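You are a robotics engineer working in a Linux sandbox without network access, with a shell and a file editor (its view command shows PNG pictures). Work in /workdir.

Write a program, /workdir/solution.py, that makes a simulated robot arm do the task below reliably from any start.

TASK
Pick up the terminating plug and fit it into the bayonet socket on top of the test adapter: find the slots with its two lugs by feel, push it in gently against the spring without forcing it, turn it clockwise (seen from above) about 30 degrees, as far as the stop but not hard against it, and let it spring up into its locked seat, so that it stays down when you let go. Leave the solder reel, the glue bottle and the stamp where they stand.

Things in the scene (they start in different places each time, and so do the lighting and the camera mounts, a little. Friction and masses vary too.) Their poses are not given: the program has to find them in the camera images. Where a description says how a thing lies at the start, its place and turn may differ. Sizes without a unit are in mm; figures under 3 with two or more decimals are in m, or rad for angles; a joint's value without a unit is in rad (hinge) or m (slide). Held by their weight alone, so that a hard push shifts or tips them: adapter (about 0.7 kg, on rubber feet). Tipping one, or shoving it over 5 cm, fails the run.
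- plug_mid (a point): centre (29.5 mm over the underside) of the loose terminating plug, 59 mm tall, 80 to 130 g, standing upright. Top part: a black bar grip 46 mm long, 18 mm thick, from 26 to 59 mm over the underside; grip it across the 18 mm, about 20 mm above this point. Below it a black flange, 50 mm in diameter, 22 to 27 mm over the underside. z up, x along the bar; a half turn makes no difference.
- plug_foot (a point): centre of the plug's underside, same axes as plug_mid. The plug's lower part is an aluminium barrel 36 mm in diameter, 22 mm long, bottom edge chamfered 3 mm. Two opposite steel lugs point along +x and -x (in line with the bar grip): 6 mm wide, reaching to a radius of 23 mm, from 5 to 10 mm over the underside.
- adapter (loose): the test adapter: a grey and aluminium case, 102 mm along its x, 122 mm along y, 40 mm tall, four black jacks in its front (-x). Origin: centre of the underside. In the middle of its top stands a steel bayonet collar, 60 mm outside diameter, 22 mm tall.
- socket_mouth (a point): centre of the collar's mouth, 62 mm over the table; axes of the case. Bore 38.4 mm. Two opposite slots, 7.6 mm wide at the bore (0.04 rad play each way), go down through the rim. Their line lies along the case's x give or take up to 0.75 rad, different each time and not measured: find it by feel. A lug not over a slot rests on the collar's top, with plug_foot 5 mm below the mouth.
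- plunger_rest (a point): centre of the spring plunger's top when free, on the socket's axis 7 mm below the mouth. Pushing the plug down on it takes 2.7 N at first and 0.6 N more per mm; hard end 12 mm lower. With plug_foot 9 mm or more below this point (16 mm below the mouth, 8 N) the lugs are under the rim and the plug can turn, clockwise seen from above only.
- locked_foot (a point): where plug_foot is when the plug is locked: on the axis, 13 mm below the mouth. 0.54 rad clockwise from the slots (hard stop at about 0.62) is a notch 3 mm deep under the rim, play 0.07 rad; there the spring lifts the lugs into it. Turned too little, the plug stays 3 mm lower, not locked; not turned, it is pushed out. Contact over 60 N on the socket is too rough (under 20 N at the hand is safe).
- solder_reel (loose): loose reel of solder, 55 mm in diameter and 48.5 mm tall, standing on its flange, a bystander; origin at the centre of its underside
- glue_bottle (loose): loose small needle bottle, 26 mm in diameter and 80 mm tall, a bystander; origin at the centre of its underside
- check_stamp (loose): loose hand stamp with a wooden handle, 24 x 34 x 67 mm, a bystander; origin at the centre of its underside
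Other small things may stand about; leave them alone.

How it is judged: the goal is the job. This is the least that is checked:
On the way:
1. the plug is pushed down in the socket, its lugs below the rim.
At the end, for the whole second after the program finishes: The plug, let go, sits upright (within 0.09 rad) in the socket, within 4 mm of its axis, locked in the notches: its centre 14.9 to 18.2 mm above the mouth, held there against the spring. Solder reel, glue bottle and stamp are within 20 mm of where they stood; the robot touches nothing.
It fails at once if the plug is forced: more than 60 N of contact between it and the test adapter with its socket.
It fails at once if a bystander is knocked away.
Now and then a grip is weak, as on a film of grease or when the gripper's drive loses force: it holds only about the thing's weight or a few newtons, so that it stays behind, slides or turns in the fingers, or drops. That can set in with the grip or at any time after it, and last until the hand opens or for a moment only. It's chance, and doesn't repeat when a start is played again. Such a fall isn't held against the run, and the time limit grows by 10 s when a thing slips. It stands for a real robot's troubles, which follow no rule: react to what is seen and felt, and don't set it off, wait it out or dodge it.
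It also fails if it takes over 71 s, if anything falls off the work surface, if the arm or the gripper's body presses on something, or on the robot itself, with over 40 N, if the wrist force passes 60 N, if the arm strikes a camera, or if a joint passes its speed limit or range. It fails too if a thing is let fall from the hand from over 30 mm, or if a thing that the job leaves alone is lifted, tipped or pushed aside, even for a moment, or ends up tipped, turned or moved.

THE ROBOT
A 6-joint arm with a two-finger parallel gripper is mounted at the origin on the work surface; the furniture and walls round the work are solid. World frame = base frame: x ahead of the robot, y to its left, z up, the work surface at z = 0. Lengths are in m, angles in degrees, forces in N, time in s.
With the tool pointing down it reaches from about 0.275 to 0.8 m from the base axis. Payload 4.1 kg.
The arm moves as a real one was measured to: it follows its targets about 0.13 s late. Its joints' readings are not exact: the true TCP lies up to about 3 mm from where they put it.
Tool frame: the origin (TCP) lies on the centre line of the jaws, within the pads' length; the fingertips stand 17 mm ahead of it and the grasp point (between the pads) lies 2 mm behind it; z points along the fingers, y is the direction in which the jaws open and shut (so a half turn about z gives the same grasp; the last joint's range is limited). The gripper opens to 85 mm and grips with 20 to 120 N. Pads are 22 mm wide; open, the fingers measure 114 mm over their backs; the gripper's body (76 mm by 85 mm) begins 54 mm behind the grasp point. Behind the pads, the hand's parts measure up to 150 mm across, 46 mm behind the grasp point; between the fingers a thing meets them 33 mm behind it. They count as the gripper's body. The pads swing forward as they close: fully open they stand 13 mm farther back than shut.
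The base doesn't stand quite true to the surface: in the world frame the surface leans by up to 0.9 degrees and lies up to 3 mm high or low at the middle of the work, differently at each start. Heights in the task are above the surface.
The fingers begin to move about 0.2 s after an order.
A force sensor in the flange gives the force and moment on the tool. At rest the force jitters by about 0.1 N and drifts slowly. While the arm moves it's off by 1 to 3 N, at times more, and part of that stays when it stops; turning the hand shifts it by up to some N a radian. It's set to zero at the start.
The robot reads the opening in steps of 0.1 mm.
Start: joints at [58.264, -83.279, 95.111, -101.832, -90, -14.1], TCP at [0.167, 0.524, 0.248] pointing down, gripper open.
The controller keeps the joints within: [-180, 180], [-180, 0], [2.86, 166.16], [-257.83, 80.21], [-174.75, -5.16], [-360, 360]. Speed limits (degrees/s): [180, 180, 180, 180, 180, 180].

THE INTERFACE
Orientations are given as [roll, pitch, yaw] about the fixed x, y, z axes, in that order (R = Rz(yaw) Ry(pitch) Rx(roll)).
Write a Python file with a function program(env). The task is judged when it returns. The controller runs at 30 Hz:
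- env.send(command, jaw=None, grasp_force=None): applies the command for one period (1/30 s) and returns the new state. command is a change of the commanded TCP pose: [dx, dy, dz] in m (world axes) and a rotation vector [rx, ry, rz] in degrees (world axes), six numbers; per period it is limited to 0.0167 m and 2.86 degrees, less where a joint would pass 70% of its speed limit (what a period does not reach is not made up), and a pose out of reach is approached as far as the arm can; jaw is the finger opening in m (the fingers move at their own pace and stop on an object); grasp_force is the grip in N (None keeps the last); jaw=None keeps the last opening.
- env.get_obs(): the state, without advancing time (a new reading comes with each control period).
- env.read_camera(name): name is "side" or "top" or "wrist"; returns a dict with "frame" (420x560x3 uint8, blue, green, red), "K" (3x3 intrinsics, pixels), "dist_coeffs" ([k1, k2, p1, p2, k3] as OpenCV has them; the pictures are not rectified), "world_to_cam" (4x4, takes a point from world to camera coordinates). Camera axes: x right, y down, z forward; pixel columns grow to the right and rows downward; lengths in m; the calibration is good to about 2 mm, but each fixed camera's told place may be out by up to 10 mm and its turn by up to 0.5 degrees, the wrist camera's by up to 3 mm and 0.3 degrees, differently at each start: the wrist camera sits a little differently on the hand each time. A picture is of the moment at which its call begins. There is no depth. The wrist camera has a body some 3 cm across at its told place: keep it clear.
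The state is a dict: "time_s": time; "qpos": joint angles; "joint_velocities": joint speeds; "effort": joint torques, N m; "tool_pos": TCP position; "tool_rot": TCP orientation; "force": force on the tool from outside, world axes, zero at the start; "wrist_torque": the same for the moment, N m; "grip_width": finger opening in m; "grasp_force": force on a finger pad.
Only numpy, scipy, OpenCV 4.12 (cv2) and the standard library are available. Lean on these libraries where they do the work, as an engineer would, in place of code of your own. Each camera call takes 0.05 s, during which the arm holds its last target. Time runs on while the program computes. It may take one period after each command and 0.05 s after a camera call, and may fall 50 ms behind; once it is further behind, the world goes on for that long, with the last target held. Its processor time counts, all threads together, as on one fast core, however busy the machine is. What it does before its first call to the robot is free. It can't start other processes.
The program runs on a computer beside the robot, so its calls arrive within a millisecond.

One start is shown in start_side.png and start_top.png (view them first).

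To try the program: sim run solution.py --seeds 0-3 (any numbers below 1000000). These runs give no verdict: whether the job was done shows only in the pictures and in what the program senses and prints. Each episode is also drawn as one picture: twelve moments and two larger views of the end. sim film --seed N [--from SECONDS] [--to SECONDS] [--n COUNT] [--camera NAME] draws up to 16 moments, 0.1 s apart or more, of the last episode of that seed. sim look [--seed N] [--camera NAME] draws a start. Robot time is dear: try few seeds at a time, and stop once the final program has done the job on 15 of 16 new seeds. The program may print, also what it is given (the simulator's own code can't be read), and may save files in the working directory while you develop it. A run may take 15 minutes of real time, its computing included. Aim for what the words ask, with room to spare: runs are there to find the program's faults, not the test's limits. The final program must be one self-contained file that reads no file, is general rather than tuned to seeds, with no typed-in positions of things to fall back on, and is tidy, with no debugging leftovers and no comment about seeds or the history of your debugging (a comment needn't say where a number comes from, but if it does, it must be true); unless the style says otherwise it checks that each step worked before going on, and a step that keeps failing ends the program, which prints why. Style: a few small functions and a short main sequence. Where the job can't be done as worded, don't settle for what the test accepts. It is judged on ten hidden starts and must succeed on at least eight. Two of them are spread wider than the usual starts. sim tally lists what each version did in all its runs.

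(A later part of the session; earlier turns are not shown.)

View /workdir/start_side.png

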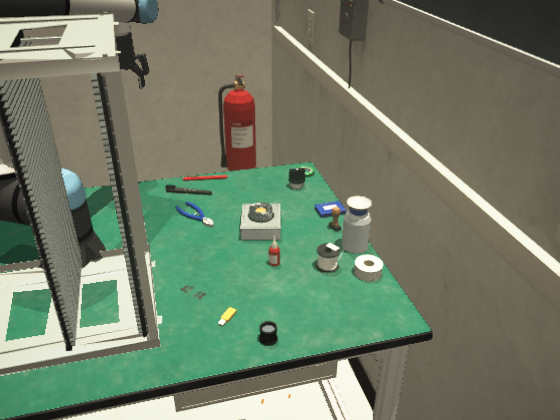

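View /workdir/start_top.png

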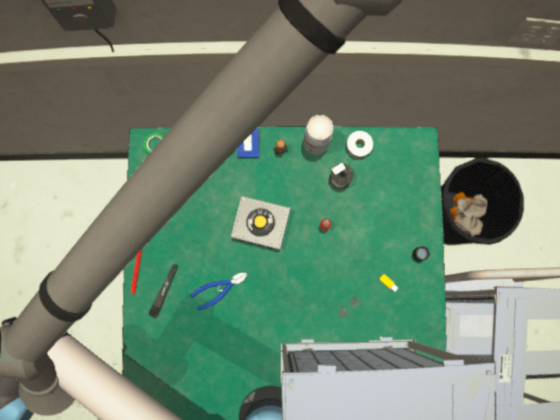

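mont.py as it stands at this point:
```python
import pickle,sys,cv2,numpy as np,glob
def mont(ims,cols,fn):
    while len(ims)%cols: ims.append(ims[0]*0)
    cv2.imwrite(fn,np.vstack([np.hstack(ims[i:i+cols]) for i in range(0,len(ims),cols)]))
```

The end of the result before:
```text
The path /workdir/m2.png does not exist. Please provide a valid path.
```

```bash
cd /workdir; python3 -c "
from mont import *
o=pickle.load(open('d/c366290.pkl','rb'))
def cr(i,x,y,r=80): return cv2.resize(o[i]['frame'][y-r:y+r,x-r:x+r],(560,560),interpolation=cv2.INTER_CUBIC)
mont([cr(1,302,210),cr(2,306,104),cr(3,304,177),cr(4,318,205),cr(5,325,108),cr(6,302,185)],3,'m.png')"
```

View /workdir/m.png

View /workdir/pics/film_8_4.png

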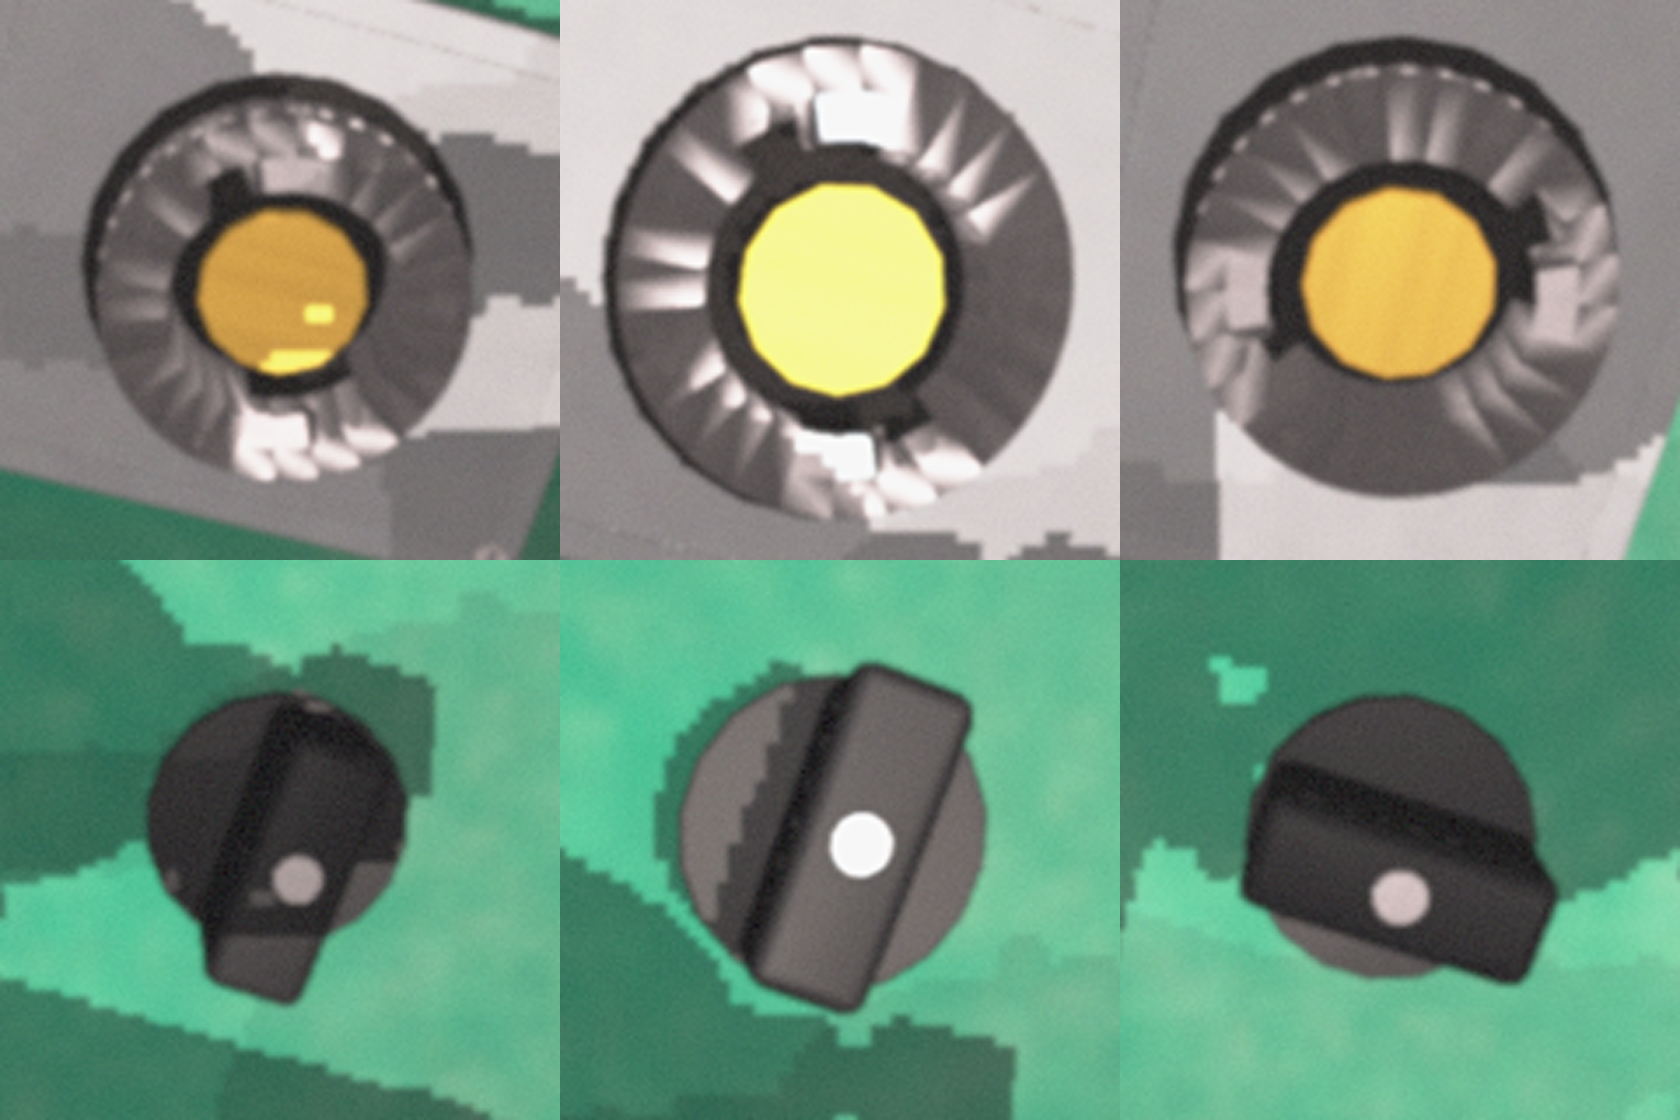

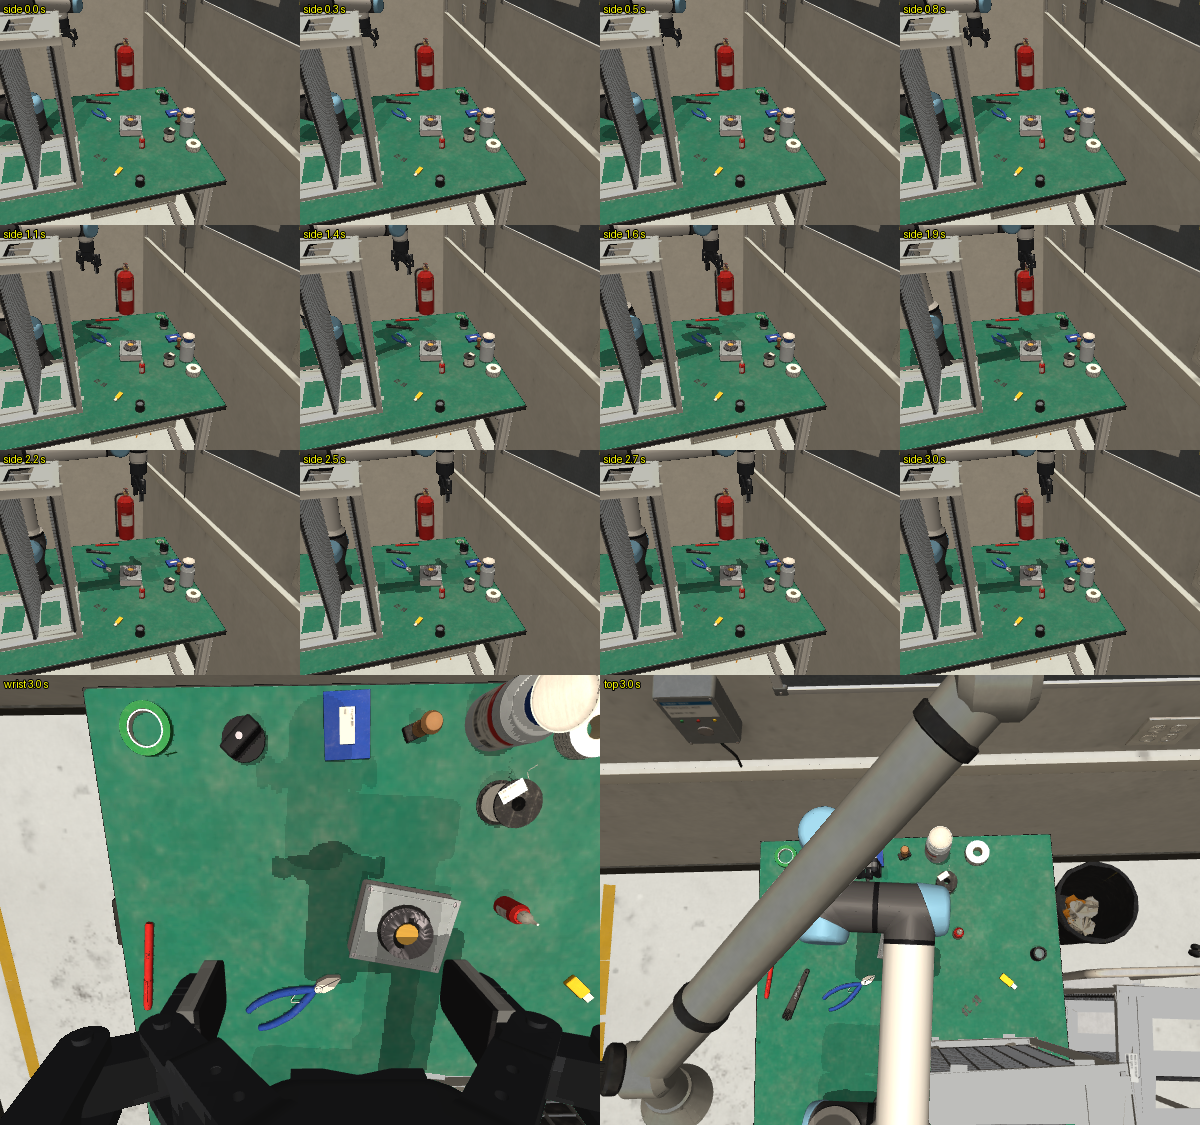

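```bash
cd /workdir; cat > base.py <<'E'
import cv2
import numpy as np
from scipy.optimize import least_squares
from scipy.spatial.transform import Rotation

MM = 0.001
DT = 1 / 30
UP = np.array([0.0, 0.0, 1.0])
PLUG_HEIGHT, DOT_RADIUS = 59 * MM, 4 * MM
PLUNGER_HEIGHT, PLUNGER_RADIUS = 55 * MM, 15 * MM
GRIP_BELOW_TOP = 10 * MM
OPEN = 45 * MM

class Failed(Exception):
    pass

def turn(yaw):
    return Rotation.from_euler("z", yaw, degrees=True).as_matrix()

def nearest(yaw, to):
    return to + (yaw - to + 90) % 180 - 90

def box(x, y, z0, z1):
    return MM * np.array([(i * x / 2, j * y / 2, z) for i in (-1, 1) for j in (-1, 1) for z in (z0, z1)])

def cylinder(r, z0, z1):
    return MM * np.array([(r * np.cos(a), r * np.sin(a), z) for a in np.arange(24) * np.pi / 12 for z in (z0, z1)])

PLUG_SHAPE = [box(45, 17, -33, 0), cylinder(24.5, -37, -32)]
CASE_SHAPE = [box(102, 122, -16, -15)]

class Arm:
    def __init__(self, env):
        self.env, self.obs = env, env.get_obs()
        self.pos, self.yaw = np.array(self.obs["tool_pos"]), self.obs["tool_rot"][2]

    def step(self, shift=(0, 0, 0), spin=0.0, jaw=None, grip=None):
        self.obs = self.env.send([*shift, 0, 0, spin], jaw, grip)
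        self.pos, self.yaw = self.pos + shift, self.yaw + spin

    def wait(self, seconds, jaw=None, grip=None):
        for _ in range(round(seconds / DT)):
            self.step(jaw=jaw, grip=grip)

    def move(self, pos, yaw=None, speed=0.3, settle=0.3):
        shift, spin = pos - self.pos, 0 if yaw is None else yaw - self.yaw
        seconds = max(np.linalg.norm(shift) / speed, abs(spin) / 80) + 0.4
        t = np.arange(0.5, round(seconds / DT)) * DT
        rate = np.sin(np.pi / 2 * np.minimum(np.minimum(t, t[::-1]) / 0.4, 1)) ** 2
        for share in rate / rate.sum():
            self.step(shift * share, spin * share)
        self.wait(settle)

class Shot:
    def __init__(self, cam, mount):
        self.K, self.told = np.array(cam["K"]), np.array(cam["world_to_cam"])
        self.image = cv2.undistort(cam["frame"], self.K, np.array(cam["dist_coeffs"]))
        self.mount = mount

    def matrix(self, mount=None):
        mount = self.mount if mount is None else mount
        return self.K @ np.c_[Rotation.from_rotvec(mount[:3]).as_matrix(), mount[3:]] @ self.told

    def pixels(self, points, mount=None):
        P = self.matrix(mount)
        q = points @ P[:, :3].T + P[:, 3]
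        return q[..., :2] / q[..., 2:]

    def plan(self, centre, reach, res):
        n = round(reach / res)
        corner = centre - (n * res, n * res, 0)
        H = self.matrix() @ np.array([[res, 0, corner[0]], [0, res, corner[1]], [0, 0, corner[2]], [0, 0, 1]])
        return cv2.warpPerspective(self.image, H, (2 * n + 1,) * 2, flags=cv2.INTER_LINEAR | cv2.WARP_INVERSE_MAP), corner

def brightness(image):
    return np.log(image[..., 2].astype(np.float32) + 10)

def yellowness(image):
    b, g, r = cv2.split(image.astype(np.float32) + 10)
    return np.log(np.minimum(r, g) / b)

def discs(shot, centre, reach, radius, channel, res, count=1):
    band = max(2 * MM, 2 * res)
    view, corner = shot.plan(centre, reach + radius + band, res)
    n = int((radius + band) / res)
    r = np.hypot(*np.mgrid[-n:n + 1, -n:n + 1]) * res - radius
    inner, outer = (r < 0) & (r > -band), (r >= 0) & (r < band)
    score = cv2.matchTemplate(channel(view), np.float32(inner / inner.sum() - outer / outer.sum()), cv2.TM_CCORR)
    found = []
    for _ in range(count):
        _, best, _, (u, v) = cv2.minMaxLoc(score)
        found.append((corner + ((u + n) * res, (v + n) * res, 0), best))
        cv2.circle(score, (u, v), 2 * n, -9, -1)
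    return found

def not_mat(image):
    b, g, r = cv2.split(cv2.GaussianBlur(image, (3, 3), 0).astype(np.float32))
    return (g < 1.25 * r + 2) & (image.max(axis=2) > 0)

def outline_fit(shot, point, shape, step):
    solid = not_mat(shot.image).astype(np.uint8)
    fits = []
    for yaw in range(-90, 90, step):
        mask = np.zeros_like(solid)
        for part in shape:
            hull = cv2.convexHull(np.int32(shot.pixels(point + part @ turn(yaw).T) * 16))
            cv2.fillConvexPoly(mask, hull, 1, shift=4)
        fits.append((cv2.mean(solid, mask)[0], yaw))
    return max(fits)
E
cat > t1.py <<'E'
from base import *
from mont import *
import time
np.set_printoptions(precision=4,suppress=True)
o=pickle.load(open('d/c366290.pkl','rb'))
S=[Shot(c,np.zeros(6)) for c in o]
for f in glob.glob('d/s*.pkl'): S.append(Shot(pickle.load(open(f,'rb'))[3],np.zeros(6)))
for s in [S[0]]+S[7:]:
    t=time.time()
    for p,sc in discs(s,np.array([.53,.1,.055]),.3,.015,yellowness,MM,4): print('soc',p,round(sc,2),outline_fit(s,p,CASE_SHAPE,6))
    for p,sc in discs(s,np.array([.53,.1,.059]),.3,.004,brightness,MM,8): print('plug',p,round(sc,2),outline_fit(s,p,PLUG_SHAPE,10))
    print(time.time()-t)
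for s in S[1:4]:
    for r in (.014,.015,.016,.017): print(r,discs(s,np.array([.517,.154,.055]),.012,r,yellowness,MM/4))
    p=discs(s,np.array([.517,.154,.055]),.012,.015,yellowness,MM/4)[0][0];print(outline_fit(s,p,CASE_SHAPE,2))
for s in S[4:7]:
    for r in (.0035,.004,.0045,.005): print(r,discs(s,np.array([.56,-.035,.059]),.012,r,brightness,MM/4))
    p=discs(s,np.array([.56,-.035,.059]),.012,.004,brightness,MM/4)[0][0];print(outline_fit(s,p,PLUG_SHAPE,2))
E
python3 t1.py
```

```text
soc [0.517 0.154 0.055] 0.44 (0.9747079368902806, -18)
soc [ 0.683 -0.033  0.055] 0.21 (0.250711897981924, 18)
soc [0.673 0.056 0.055] 0.17 (0.11598224195338513, 42)
soc [0.363 0.079 0.055] 0.16 (0.06913619671084145, 60)
plug [ 0.697 -0.173  0.059] 1.31 (1.0, 80)
plug [ 0.64  -0.186  0.059] 0.92 (0.4151376146788991, -40)
plug [ 0.697 -0.131  0.059] 0.89 (0.9959231217239372, 60)
plug [ 0.676 -0.178  0.059] 0.79 (0.9736456808199122, 0)
plug [ 0.658 -0.182  0.059] 0.79 (0.7888198757763976, 10)
plug [ 0.697 -0.144  0.059] 0.76 (0.995997712978845, 60)
plug [ 0.697 -0.157  0.059] 0.76 (0.9960249858035207, 60)
plug [ 0.697 -0.115  0.059] 0.69 (0.9849124924562462, 80)
0.14331626892089844
soc [0.51  0.234 0.055] 0.38 (0.9863414634146341, -12)
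soc [ 0.469 -0.133  0.055] 0.16 (0.0948499881880463, -30)
soc [0.352 0.079 0.055] 0.15 (0.06433177022274325, 54)
soc [0.656 0.044 0.055] 0.12 (0.004294917680744453, 36)
plug [0.637 0.382 0.059] 1.32 (1.0, 80)
plug [ 0.637 -0.193  0.059] 1.32 (0.493915533285612, -40)
plug [0.637 0.336 0.059] 0.94 (0.3419689119170985, -70)
plug [0.637 0.36  0.059] 0.79 (0.7637485970819304, -70)
plug [0.581 0.395 0.059] 0.78 (1.0, 70)
plug [0.599 0.391 0.059] 0.78 (1.0, 80)
plug [0.621 0.386 0.059] 0.77 (1.0, 80)
plug [0.637 0.272 0.059] 0.77 (0.027920646583394562, 20)
0.12434029579162598
soc [0.476 0.01  0.055] 0.41 (0.9740365583886366, -12)
soc [0.653 0.058 0.055] 0.15 (0.03358449946178687, -48)
soc [0.349 0.078 0.055] 0.14 (0.0659973423888971, 42)
soc [ 0.449 -0.16   0.055] 0.13 (0.11361686481186421, -48)
plug [0.637 0.382 0.059] 1.31 (1.0, 80)
plug [ 0.637 -0.193  0.059] 1.31 (0.4169014084507042, -90)
plug [0.637 0.334 0.059] 0.93 (0.34755043227665705, -70)
plug [0.637 0.277 0.059] 0.8 (0.04678362573099415, 20)
plug [0.637 0.264 0.059] 0.78 (0.045133991537376586, 60)
plug [0.637 0.347 0.059] 0.78 (0.576530612244898, -70)
plug [0.637 0.361 0.059] 0.78 (0.8196078431372549, -70)
plug [0.608 0.389 0.059] 0.77 (1.0, 80)
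0.1335465908050537
soc [0.483 0.168 0.055] 0.31 (0.9715947980835045, 0)
soc [0.348 0.08  0.055] 0.15 (0.07042253521126761, 0)
soc [ 0.493 -0.17   0.055] 0.13 (0.10733310665306585, -42)
soc [0.426 0.292 0.055] 0.11 (0.1579816980172852, 36)
plug [ 0.637 -0.193  0.059] 1.32 (0.4531138153185397, -40)
plug [ 0.637 -0.18   0.059] 0.88 (0.49405878674171355, -90)
plug [0.631 0.384 0.059] 0.84 (1.0, 70)
plug [0.637 0.281 0.059] 0.83 (0.06446886446886446, 20)
plug [0.637 0.267 0.059] 0.82 (0.06223479490806224, 60)
plug [0.581 0.395 0.059] 0.78 (1.0, 80)
plug [0.599 0.391 0.059] 0.77 (1.0, 80)
plug [0.568 0.398 0.059] 0.77 (1.0, 80)
0.141937255859375
0.014 [(array([0.5168, 0.1545, 0.055 ]), 0.49821141362190247)]
0.015 [(array([0.5168, 0.1545, 0.055 ]), 0.4411163926124573)]
0.016 [(array([0.5168, 0.1568, 0.055 ]), 0.24031543731689453)]
0.017 [(array([0.5175, 0.1578, 0.055 ]), 0.18578648567199707)]
(0.9784283513097072, -16)
0.014 [(array([0.5162, 0.1547, 0.055 ]), 0.44698330760002136)]
0.015 [(array([0.5162, 0.1547, 0.055 ]), 0.43599939346313477)]
0.016 [(array([0.5182, 0.1547, 0.055 ]), 0.21825863420963287)]
0.017 [(array([0.5185, 0.1565, 0.055 ]), 0.16618318855762482)]
(0.974478548414448, -16)
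0.014 [(array([0.516 , 0.1588, 0.055 ]), 0.5733490586280823)]
0.015 [(array([0.5158, 0.1588, 0.055 ]), 0.4101620614528656)]
0.016 [(array([0.5142, 0.1573, 0.055 ]), 0.22274644672870636)]
0.017 [(array([0.5135, 0.1565, 0.055 ]), 0.17666983604431152)]
(0.9727169294355307, -16)
0.0035 [(array([ 0.5598, -0.0455,  0.059 ]), 0.7140639424324036)]
0.004 [(array([ 0.5598, -0.0455,  0.059 ]), 0.8367969989776611)]
0.0045 [(array([ 0.5595, -0.0455,  0.059 ]), 0.8136295080184937)]
0.005 [(array([ 0.5595, -0.0453,  0.059 ]), 0.6373703479766846)]
(0.8926028481012658, -24)
0.0035 [(array([ 0.5585, -0.0455,  0.059 ]), 0.5090471506118774)]
0.004 [(array([ 0.5585, -0.0453,  0.059 ]), 0.6483937501907349)]
0.0045 [(array([ 0.5585, -0.0453,  0.059 ]), 0.6531885862350464)]
0.005 [(array([ 0.5585, -0.0453,  0.059 ]), 0.506746768951416)]
(0.918088256027069, -20)
0.0035 [(array([ 0.558, -0.041,  0.059]), 0.7892327904701233)]
0.004 [(array([ 0.558 , -0.0408,  0.059 ]), 0.9221234917640686)]
0.0045 [(array([ 0.558 , -0.0408,  0.059 ]), 0.8847872018814087)]
0.005 [(array([ 0.558 , -0.0408,  0.059 ]), 0.6686854362487793)]
(0.89794921875, -14)
```

```bash
cd /workdir; python3 - <<'E'
s=open('base.py').read()
a=s.index('def discs');b=s.index('def not_mat')
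s=s[:a]+'''def discs(shot, centre, reach, radius, channel, res, count=1):
    band = max(1.5 * MM, 2 * res)
    view, corner = shot.plan(centre, reach + radius + band, res)
    n = int((radius + band) / res)
    y, x = np.mgrid[-n:n + 1, -n:n + 1] * res
    r, values, score = np.hypot(x, y) - radius, channel(view), 1
    for side in (x >= abs(y), -x >= abs(y), y >= abs(x), -y >= abs(x)):
        inner, outer = side & (r < 0) & (r > -band), side & (r >= 0) & (r < band)
        kernel = np.float32(inner / inner.sum() - outer / outer.sum())
        score = score * cv2.matchTemplate(values, kernel, cv2.TM_CCORR).clip(0) ** 0.25
    found = []
    for _ in range(count):
        _, best, _, (u, v) = cv2.minMaxLoc(score)
        found.append((corner + ((u + n) * res, (v + n) * res, 0), best))
        cv2.circle(score, (u, v), 2 * n, 0, -1)
    return found

'''+s[b:]
s=s.replace("flags=cv2.INTER_LINEAR | cv2.WARP_INVERSE_MAP)","flags=cv2.INTER_LINEAR | cv2.WARP_INVERSE_MAP, borderMode=cv2.BORDER_REPLICATE)")
s=s.replace("59 * MM, 4 * MM","59 * MM, 4.25 * MM").replace("55 * MM, 15 * MM","55 * MM, 14.3 * MM")
open('base.py','w').write(s)
E
sed -i 's/.3,.015,/.3,.0143,/;s/.3,.004,brightness,MM,8/.3,.00425,brightness,MM,4/' t1.py
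cat >> t1.py <<'E'
ims=[]
for s in S[4:7]:
    p=discs(s,np.array([.56,-.04,.059]),.012,.004,brightness,MM/4)[0][0];y=outline_fit(s,p,PLUG_SHAPE,2)[1]
    u,v=s.pixels(p).astype(int);k=4
    for im in (s.image,np.uint8(not_mat(s.image)*200)[...,None].repeat(3,2)):
        im=cv2.resize(im[v-70:v+70,u-70:u+70],None,fx=k,fy=k)
        for part in PLUG_SHAPE: cv2.polylines(im,[cv2.convexHull(np.int32((s.pixels(p+part@turn(y).T)-(u-70,v-70)+.5)*k))],True,(0,0,255))
        ims.append(im)
mont(ims[::2]+ims[1::2],3,'m.png')
E
python3 t1.py
```

View /workdir/m.png

```text
soc [0.517 0.154 0.055] 0.36 (0.9747079368902806, -18)
soc [ 0.683 -0.033  0.055] 0.17 (0.250711897981924, 18)
soc [0.363 0.079 0.055] 0.15 (0.06913619671084145, 60)
soc [ 0.458 -0.169  0.055] 0.12 (0.11174319382364893, -24)
plug [ 0.559 -0.046  0.059] 0.53 (0.8563611491108071, -10)
plug [0.289 0.365 0.059] 0.29 (0.9191232048374905, 70)
plug [0.311 0.253 0.059] 0.24 (1.0, 80)
plug [0.538 0.15  0.059] 0.23 (1.0, 80)
0.13326501846313477
soc [0.51  0.234 0.055] 0.35 (0.9863414634146341, -12)
soc [0.355 0.078 0.055] 0.14 (0.06406888499708115, 54)
soc [ 0.468 -0.134  0.055] 0.14 (0.09483878587457187, -42)
soc [0.311 0.159 0.055] 0.1 (0.1209375, -12)
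plug [0.533 0.095 0.059] 0.47 (0.953604568165596, 40)
plug [0.527 0.111 0.059] 0.27 (0.5580389329488104, 50)
plug [0.342 0.234 0.059] 0.23 (0.3850528025995126, -30)
plug [0.333 0.121 0.059] 0.23 (0.04120171673819742, 80)
0.11354851722717285
soc [0.476 0.01  0.055] 0.34 (0.9740365583886366, -12)
soc [0.353 0.076 0.055] 0.14 (0.06532222709338009, 42)
soc [0.308 0.158 0.055] 0.11 (0.11969839773798303, -12)
soc [ 0.449 -0.16   0.055] 0.11 (0.11361686481186421, -48)
plug [0.468 0.221 0.059] 0.52 (0.8698727015558699, -30)
plug [0.503 0.007 0.059] 0.26 (1.0, 80)
plug [0.339 0.233 0.059] 0.25 (0.40016299918500403, -30)
plug [ 0.591 -0.124  0.059] 0.24 (0.46049896049896055, 80)
0.12316250801086426
soc [0.483 0.168 0.055] 0.31 (0.9715947980835045, 0)
soc [0.352 0.079 0.055] 0.14 (0.06946475577654285, 36)
soc [ 0.493 -0.171  0.055] 0.1 (0.10700521423713444, -42)
soc [0.309 0.158 0.055] 0.1 (0.0984146915711819, -18)
plug [ 0.446 -0.025  0.059] 0.55 (0.5429831006612784, -90)
plug [0.642 0.283 0.059] 0.24 (0.07560137457044673, 20)
plug [0.338 0.237 0.059] 0.22 (0.4016460905349794, -30)
plug [0.642 0.265 0.059] 0.22 (0.07102502017756254, 80)
0.11259770393371582
0.014 [(array([0.5168, 0.1545, 0.055 ]), 0.43305855989456177)]
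0.015 [(array([0.5168, 0.1547, 0.055 ]), 0.3712823688983917)]
0.016 [(array([0.5145, 0.1545, 0.055 ]), 0.08194486796855927)]
0.017 [(array([0.5165, 0.1583, 0.055 ]), 0.05076914280653)]
(0.97837205003389, -16)
0.014 [(array([0.5162, 0.1547, 0.055 ]), 0.4346683919429779)]
0.015 [(array([0.5162, 0.1547, 0.055 ]), 0.3755553066730499)]
0.016 [(array([0.5188, 0.1547, 0.055 ]), 0.10167860239744186)]
0.017 [(array([0.518 , 0.1565, 0.055 ]), 0.056382857263088226)]
(0.974478548414448, -16)
0.014 [(array([0.516 , 0.1588, 0.055 ]), 0.5214216709136963)]
0.015 [(array([0.516 , 0.1588, 0.055 ]), 0.32461607456207275)]
0.016 [(array([0.5155, 0.1613, 0.055 ]), 0.06639103591442108)]
0.017 [(array([0.511 , 0.1585, 0.055 ]), 0.04240906983613968)]
(0.9737270402232039, -16)
0.0035 [(array([ 0.5595, -0.0455,  0.059 ]), 0.553095281124115)]
0.004 [(array([ 0.5598, -0.0455,  0.059 ]), 0.7355325222015381)]
0.0045 [(array([ 0.5598, -0.0455,  0.059 ]), 0.7315458655357361)]
0.005 [(array([ 0.5595, -0.0455,  0.059 ]), 0.5185661911964417)]
(0.8926028481012658, -24)
0.0035 [(array([ 0.5585, -0.0453,  0.059 ]), 0.38397863507270813)]
0.004 [(array([ 0.5585, -0.0453,  0.059 ]), 0.594077467918396)]
0.0045 [(array([ 0.5585, -0.0453,  0.059 ]), 0.6092115640640259)]
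0.005 [(array([ 0.5585, -0.0453,  0.059 ]), 0.4103855788707733)]
(0.918088256027069, -20)
0.0035 [(array([ 0.558 , -0.0408,  0.059 ]), 0.6245251297950745)]
0.004 [(array([ 0.558 , -0.0408,  0.059 ]), 0.8303481936454773)]
0.0045 [(array([ 0.558 , -0.0408,  0.059 ]), 0.8015903234481812)]
0.005 [(array([ 0.558 , -0.0408,  0.059 ]), 0.5319209694862366)]
(0.89794921875, -14)
```

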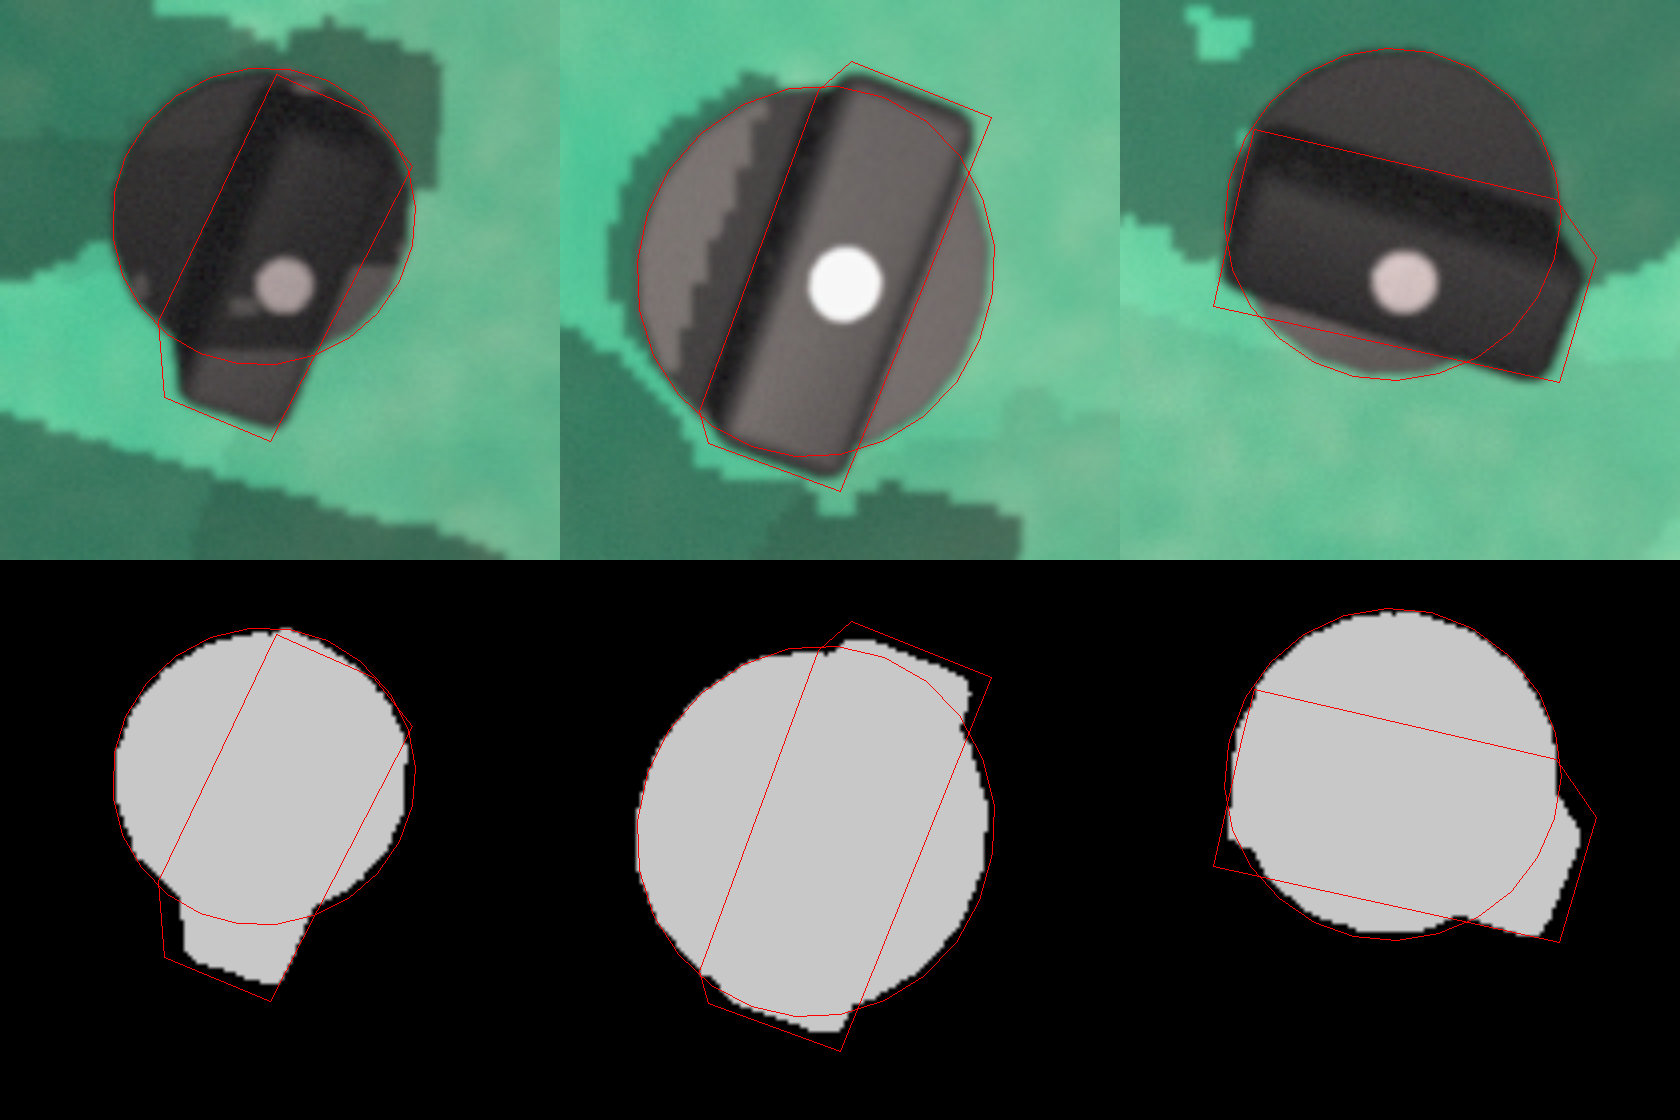

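```bash
cd /workdir; python3 - <<'E'
from base import *
from mont import *
o=pickle.load(open('d/c366290.pkl','rb'))
S=[Shot(c,np.zeros(6)) for c in o[:1]]
for f in glob.glob('d/s*.pkl'): S.append(Shot(pickle.load(open(f,'rb'))[3],np.zeros(6)))
ims=[]
for s in S:
    b,g,r=cv2.split(cv2.GaussianBlur(s.image,(3,3),0).astype(np.float32)+10)
    G=np.log(g/r);print(np.percentile(G,[30,50,70,80,90]))
    p=discs(s,np.array([.53,.1,.059]),.3,.00425,brightness,MM)[0][0];u,v=s.pixels(p).astype(int)
    print(s.image[v,u-20:u+21:4].tolist(), G[v,u-30:u+31:3].round(2))
    ims+=[cv2.resize(x[v-50:v+50,u-50:u+50],None,fx=4,fy=4) for x in (s.image,np.uint8(np.clip(G*255,0,255))[...,None].repeat(3,2))]
mont(ims[::2]+ims[1::2],4,'m.png')
E
```

View /workdir/m.png

```text
[0.00851075 0.4539175  0.5784843  0.62935746 0.68710482]
[[37, 37, 39], [22, 22, 22], [19, 19, 17], [40, 43, 44], [131, 133, 140], [237, 238, 244], [127, 129, 141], [71, 76, 71], [125, 158, 92], [122, 156, 87], [125, 159, 91]] [ 0.24 -0.04 -0.06 -0.04 -0.05 -0.03  0.03 -0.02 -0.06 -0.05 -0.03 -0.07
 -0.04  0.27  0.5   0.52  0.52  0.53  0.57  0.54  0.52]
[0.         0.46052486 0.56129503 0.60840595 0.66099006]
[[106, 120, 89], [76, 73, 80], [63, 59, 64], [79, 77, 79], [55, 53, 55], [107, 106, 112], [67, 66, 71], [37, 31, 35], [34, 30, 30], [34, 33, 37], [43, 48, 43]] [ 0.38  0.4   0.45  0.4  -0.02 -0.05 -0.05 -0.04 -0.05 -0.05 -0.05 -0.05
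 -0.02 -0.02  0.   -0.07  0.02  0.19  0.33  0.4   0.44]
[0.02454115 0.48379695 0.58192152 0.62689775 0.67935383]
[[110, 137, 74], [108, 134, 67], [101, 121, 73], [63, 61, 63], [123, 127, 132], [220, 223, 228], [114, 114, 118], [43, 39, 42], [20, 18, 14], [35, 33, 31], [28, 27, 22]] [ 0.53  0.5   0.52  0.55  0.59  0.63  0.44 -0.01 -0.03 -0.03 -0.02 -0.03
 -0.03  0.    0.03  0.03  0.   -0.03  0.    0.45  0.66]
[0.0116961  0.45006937 0.53608525 0.57536417 0.62600785]
[[46, 57, 37], [57, 64, 50], [55, 61, 50], [56, 63, 52], [90, 98, 93], [191, 202, 210], [116, 125, 125], [58, 65, 54], [58, 65, 54], [57, 63, 52], [94, 119, 73]] [ 0.49  0.43  0.31  0.32  0.21  0.2   0.18  0.18  0.16  0.   -0.03 -0.02
  0.12  0.17  0.16  0.16  0.28  0.44  0.42  0.37  0.35]
```

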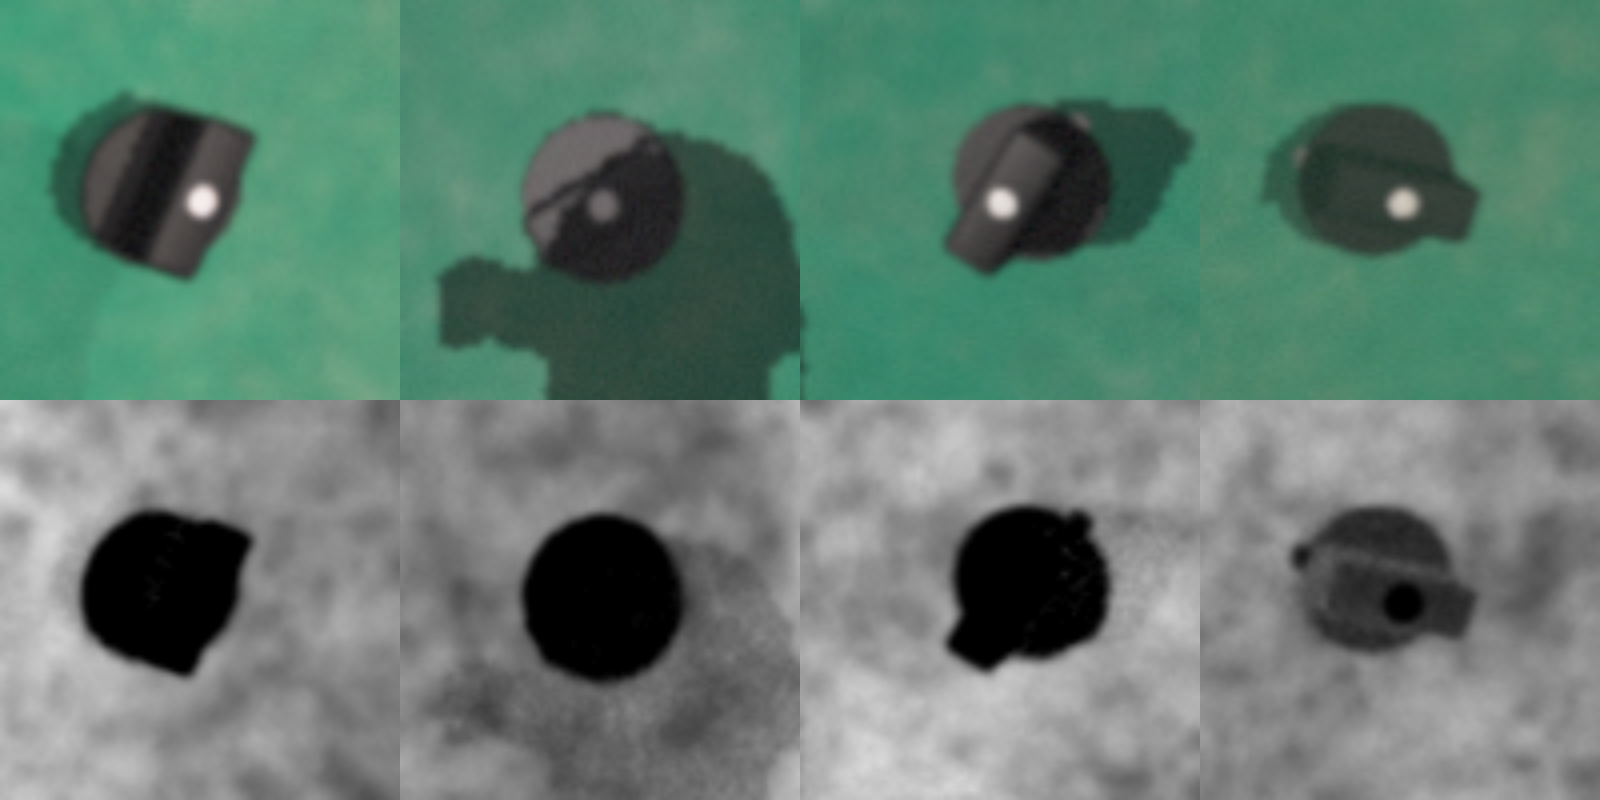

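```bash
cd /workdir; python3 - <<'E'
s=open('base.py').read()
s=s[:s.index('def not_mat')]+'''def outline_fit(shot, point, shape, step):
    _, g, r = cv2.split(shot.image.astype(np.float32) + 10)
    green = np.log(g / r).clip(0)
    solid = 1 - green / max(np.percentile(green[::4, ::4], 80), 0.2)
    fits = []
    for yaw in range(-90, 90, step):
        mask = np.zeros(solid.shape, np.uint8)
        for part in shape:
            hull = cv2.convexHull(np.int32(shot.pixels(point + part @ turn(yaw).T) * 16))
            cv2.fillConvexPoly(mask, hull, 1, shift=4)
        fits.append((cv2.mean(solid, mask)[0], yaw))
    return max(fits)
'''
s=s.replace("box(45, 17, -33, 0), cylinder(24.5, -37, -32)","box(45, 17, -33, -1), cylinder(24.5, -37, -32)")
open('base.py','w').write(s)
E
cat > log.py <<'E'

import pickle, hashlib, traceback
np.set_printoptions(precision=4,suppress=True,linewidth=150)
class Rec:
    def __init__(s,env): s.e=env;s.L=[];s.C=[]
    def get_obs(s): return s.e.get_obs()
    def send(s,c,jaw=None,grasp_force=None):
        o=s.e.send(c,jaw,grasp_force);s.L.append((o['time_s'],*c,*o['tool_pos'],o['tool_rot'][2],*o['force'],*o['wrist_torque'],o['grip_width'],o['grasp_force']));return o
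    def read_camera(s,n):
        c=s.e.read_camera(n);c['obs']=s.e.get_obs();c['name']=n;s.C.append(c);return c
_program=program
def program(env):
    r=Rec(env)
    try: _program(r)
    finally:
        tag=hashlib.md5(r.C[0]['frame'].tobytes()).hexdigest()[:5]
        pickle.dump((np.array(r.L),r.C),open(f'/workdir/d/r{tag}.pkl','wb'));print('tag',tag)
E
cat > e1.py <<'E'

def adjust(mount, points, sights):
    def misfit(x):
        pts = x[6:].reshape(-1, 3)
        return np.concatenate([x[:3] / 0.003, x[3:6] / (2 * MM), (pts[:, 2] - points[:, 2]) / (4*MM)] +
                              [(s.pixels(pts[i], x[:6]) - uv) / 0.5 for i, s, uv in sights])
    r = least_squares(misfit, np.r_[mount, points.ravel()], x_scale=MM)
    mount[:], points[:] = r.x[:6], r.x[6:].reshape(-1, 3)
    print('adj',mount*1e3,points.ravel()*1e3,(r.fun[8:]*.5).round(1))

def program(env):
    arm=Arm(env);mount=np.zeros(6)
    shoot=lambda:Shot(env.read_camera('wrist'),mount)
    arm.move(np.array([.53,.1,.38]),0)
    s=shoot()
    kinds=[(PLUNGER_RADIUS,yellowness,CASE_SHAPE,PLUNGER_HEIGHT),(DOT_RADIUS,brightness,PLUG_SHAPE,PLUG_HEIGHT)]
    pts=[]
    for R,ch,shape,h in kinds:
        c=[(sc*outline_fit(s,p,shape,15)[0],p) for p,sc in discs(s,np.array([.53,.1,h]),.3,R,ch,MM,4)]
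        print([round(x[0],2) for x in c]);pts.append(max(c,key=lambda x:x[0])[1])
    pts=np.array(pts);sights=[]
    def look(i,yaw,back,z):
        arm.move(pts[i]+turn(yaw)@(-back,0,z),yaw);s=shoot()
        p,sc=discs(s,pts[i],.015,*kinds[i][:2],MM/4)[0];sights.append((i,s,s.pixels(p)));f=outline_fit(s,p,kinds[i][2],2)
        print(arm.obs['time_s'],p,sc,f);return f[1]
    look(0,-70,0,.09);case=look(0,0,.05,.09);look(0,70,0,.09)
    adjust(mount,pts,sights)
    bar=look(1,0,.02,.08)
    look(1,bar,0,.05)
    adjust(mount,pts,sights)
    def inhand():
        s=shoot();p,sc=discs(s,arm.pos+UP*GRIP_BELOW_TOP,.012,DOT_RADIUS,brightness,MM/4)[0]
        off=turn(-arm.yaw)@(p-arm.pos);print('hand',arm.obs['time_s'],off*1e3,sc,arm.obs['grip_width'],arm.obs['grasp_force'],arm.obs['force']);return off
    arm.step(jaw=OPEN)
    arm.move(pts[1]-UP*GRIP_BELOW_TOP,speed=.1);inhand()
    arm.wait(1.0,jaw=0,grip=60);inhand()
    arm.move(arm.pos+UP*.09);inhand()
    y=case+48
    arm.move(np.r_[pts[0,:2],arm.pos[2]],y)
    zm=pts[0,2]+.007+.059-GRIP_BELOW_TOP
    arm.move(np.r_[pts[0,:2],zm+.004]);inhand()
    f0=arm.obs['force'].copy();print('zm',zm)
    for i in range(300):
        f=(arm.obs['force']-f0)[2]
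        if f>6:break
        arm.step(-UP*.005*DT)
    arm.wait(.6);inhand()
    for i in range(400):
        f=(arm.obs['force']-f0)[2]
        arm.step(UP*np.clip((f-6)*.0006,-.005,.005)*DT,-8*DT if f>3.5 and abs(arm.obs['wrist_torque'][2])<.4 else 0)
        if arm.pos[2]<zm-.011:break
    inhand();t0=arm.obs['wrist_torque'][2]
    for i in range(200):
        f=(arm.obs['force']-f0)[2]
        if f>14:break
        arm.step(-UP*.003*DT)
    arm.wait(.5);arm.move(arm.pos+UP*.0015);inhand();t0=arm.obs['wrist_torque'][2]
    for i in range(150):
        if abs(arm.obs['wrist_torque'][2]-t0)>.25:break
        arm.step(spin=-8*DT)
    arm.wait(.5);arm.move(arm.pos,arm.yaw+4);inhand()
    for i in range(100):
        if (arm.obs['force']-f0)[2]<1:break
        arm.step(UP*.003*DT)
    arm.wait(.5);inhand();arm.wait(1,jaw=OPEN);inhand()
    arm.move(arm.pos+UP*.06);shoot()
E
cat base.py e1.py log.py > dev.py; sim run dev.py --seeds 0-1
cat > plot.py <<'E'
import pickle,sys,cv2,numpy as np
L,C=pickle.load(open(f'd/r{sys.argv[1]}.pkl','rb'))
t0=float(sys.argv[2]) if len(sys.argv)>2 else 0; t1=float(sys.argv[3]) if len(sys.argv)>3 else 99
L=L[(L[:,0]>=t0)&(L[:,0]<=t1)];t=L[:,0];W,H=1500,170
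rows=[('z mm',[L[:,9]*1e3]),('dxy mm',[(L[:,7]-L[-1,7])*1e3,(L[:,8]-L[-1,8])*1e3]),('yaw',[L[:,10]]),('Fz',[L[:,13]]),('Fxy',[L[:,11],L[:,12]]),('Mz',[L[:,16]]),('Mxy',[L[:,14],L[:,15]]),('w',[L[:,17]*1e3])]
im=np.full((H*len(rows),W,3),255,np.uint8);X=lambda t_:70+(t_-t[0])/(t[-1]-t[0])*(W-80)
for s in range(int(t[0])+1,int(t[-1])+1): cv2.line(im,(int(X(s)),0),(int(X(s)),9999),(225,)*3);cv2.putText(im,str(s),(int(X(s)),12),0,.4,(0,0,0))
for k,(n,ys) in enumerate(rows):
    lo,hi=np.min(ys),np.max(ys)+1e-6;Y=lambda y:k*H+H-10-(y-lo)/(hi-lo)*(H-25)
    for v in np.linspace(lo,hi,5): cv2.line(im,(70,int(Y(v))),(W,int(Y(v))),(225,)*3);cv2.putText(im,'%.2f'%v,(2,int(Y(v))+4),0,.42,(0,0,0))
    cv2.putText(im,n,(80,k*H+30),0,.6,(0,0,200))
    for y,c in zip(ys,[(200,0,0),(0,150,0)]): cv2.polylines(im,[np.int32(np.c_[X(t),Y(y)])],False,c,1,cv2.LINE_AA)
cv2.imwrite(sys.argv[4] if len(sys.argv)>4 else 'p.png',im)
E
```

```text
seed 0: ran (48.28 s, 0.07 s of it while the program computed)
  peaks (forces smoothed over 0.04 s; joint_speed as a share of its limit): {'wrist_N': 15.47, 'joint_speed': 0.57}
  printed:
    [0.27, 0.05, 0.01, 0.05]
    [0.48, 0.18, 0.05, 0.05]
    4.2833 [ 0.556 -0.002  0.055] 0.38951823115348816 (0.9663751727604863, 8)
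    5.9 [ 0.5565 -0.005   0.055 ] 0.4439782202243805 (0.9656397971322725, 8)
    7.5167 [ 0.5593 -0.0058  0.055 ] 0.3953336477279663 (0.9694778117364631, 8)
    adj [-0.7181  0.7373  0.0415  1.48    1.4688  0.2415] [558.2791  -3.2966  55.7718 466.     165.1463  59.    ] [ 0.  -0.  -0.  -0.1 -0.1  0. ]
    9.1333 [0.4675 0.1711 0.059 ] 0.8781012296676636 (0.9550849114181315, -26)
    10.2167 [0.467  0.1716 0.059 ] 0.8218607902526855 (0.9519793333323753, -24)
    adj [-0.6113  0.6849  0.0244  1.4993  1.5502 -0.0556] [558.2733  -3.2877  55.5803 468.0703 171.2634  61.1958] [ 0.   0.  -0.  -0.1 -0.   0.  -0.   0.1 -0.  -0.1]
    hand 11.5667 [-0.6741 -0.3288 10.    ] 0.8921597599983215 0.044992 0.0 [ 3.7738 -7.1705 -0.1402]
    hand 12.6167 [-0.5645 -0.5535 10.    ] 0.887642502784729 0.01702 59.02230262756348 [ 4.1827 -7.5562  1.645 ]
    hand 13.6667 [-0.7892 -0.6631 10.    ] 0.8795953392982483 0.01702 58.59784126281738 [ 4.161  -7.1775 -1.9911]
    hand 16.25 [-0.6218 -0.4194 10.    ] 0.8711207509040833 0.01702 58.55631351470947 [ 1.2667 -0.2225 -1.1135]
    zm 0.11158028958327547
    hand 18.8333 [-1.1038 -1.046  10.    ] 0.8652467131614685 0.01702 60.14827072620392 [-0.2174 -0.3898 10.181 ]
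    hand 32.2167 [-0.7837 -0.6211 10.    ] 0.8871394395828247 0.01702 59.498754143714905 [ 3.5377 -8.4039  4.6447]
    hand 36.7667 [-0.5878 -0.4659 10.    ] 0.8789869546890259 0.01702 59.88087058067322 [ 4.0532 -8.6503  7.5318]
    hand 42.35 [-0.9724 -0.4235 10.    ] 0.8853491544723511 0.01702 59.899858832359314 [  1.6905 -11.0715   7.1853]
    hand 44.9333 [-0.5071 -0.6065 10.    ] 0.892096221446991 0.01702 58.505730628967285 [  3.0717 -10.7925  -2.7847]
    hand 45.9833 [-0.5071 -0.6065 10.    ] 0.8898804187774658 0.044992 0.0 [  1.0783 -10.8226  -0.7306]
    tag 94fd1
seed 1: ran (49.13 s, 0.08 s of it while the program computed)
  peaks (forces smoothed over 0.04 s; joint_speed as a share of its limit): {'wrist_N': 16.43, 'joint_speed': 0.52}
  printed:
    [0.27, 0.01, 0.04, 0.03]
    [0.28, 0.23, 0.05, 0.21]
    4.3 [0.4855 0.1683 0.055 ] 0.3650742173194885 (0.9823923981370795, -2)
    5.9167 [0.4838 0.1683 0.055 ] 0.3343559503555298 (0.9838634478872843, -2)
    7.5333 [0.4835 0.1665 0.055 ] 0.32618170976638794 (0.9885350876901732, -2)
    adj [-0.4606 -0.3743 -0.4112 -0.9847  0.9053  0.3577] [484.8008 167.0584  54.6718 446.     -25.      59.    ] [-0.   0.1  0.2 -0.1 -0.1 -0.1]
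    9.15 [ 0.4463 -0.0257  0.059 ] 0.8345553278923035 (0.7814782456577359, 84)
    10.9667 [ 0.4465 -0.026   0.059 ] 0.8824191093444824 (0.8105072108740659, 78)
    adj [-0.5045 -0.4113 -0.4337 -0.9617  0.9727  0.2359] [484.8098 167.0632  54.4145 446.4644 -25.6962  59.4735] [-0.   0.1  0.2 -0.  -0.1 -0.1 -0.  -0.  -0.   0. ]
    hand 12.35 [ 0.2486  0.0261 10.    ] 0.9110251069068909 0.044992 0.0 [1.0312 0.5775 0.6857]
    hand 13.4 [ 0.2748 -0.2225 10.    ] 0.9075567722320557 0.01702 59.17107582092285 [0.8023 1.2066 3.6197]
    hand 14.45 [ 0.4973  0.0523 10.    ] 0.9048454761505127 0.01702 58.62078845500946 [-0.3273  0.935  -1.682 ]
    hand 16.6667 [ 0.3535 -0.0062 10.    ] 0.9010524749755859 0.01702 58.580315709114075 [-1.648  -0.1531 -0.7177]
    zm 0.11041448446509344
    hand 19.0833 [ 0.3473 -0.3597 10.    ] 0.8964270949363708 0.017612 26.201497614383698 [-0.728  -0.9204  3.4491]
    hand 31.4 [-3.0778 -0.5828 10.    ] 0.8787095546722412 0.017612 24.023710649853456 [-6.0203  1.6974  2.0496]
    hand 36.9833 [-2.3741 -0.6526 10.    ] 0.8688890933990479 0.017759999999999998 26.199402644560905 [-6.3422 -0.3002  6.5252]
    hand 43.3 [-2.9136 -0.2711 10.    ] 0.8760719895362854 0.017759999999999998 25.686206015220705 [-6.2361  5.932   8.1296]
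    hand 45.7833 [-2.4299 -0.3977 10.    ] 0.8799139857292175 0.017612 25.691397778941933 [-2.6542  4.9545 -2.5454]
    hand 46.8333 [-2.4818  0.3911 10.    ] 0.8834748864173889 0.044992 0.0 [-5.5364  4.5168 -0.4947]
    tag 3c91d
seed 0 drawn, picture: /workdir/pics/film_10_0.png
seed 1 drawn, picture: /workdir/pics/film_10_1.png
2 run
```

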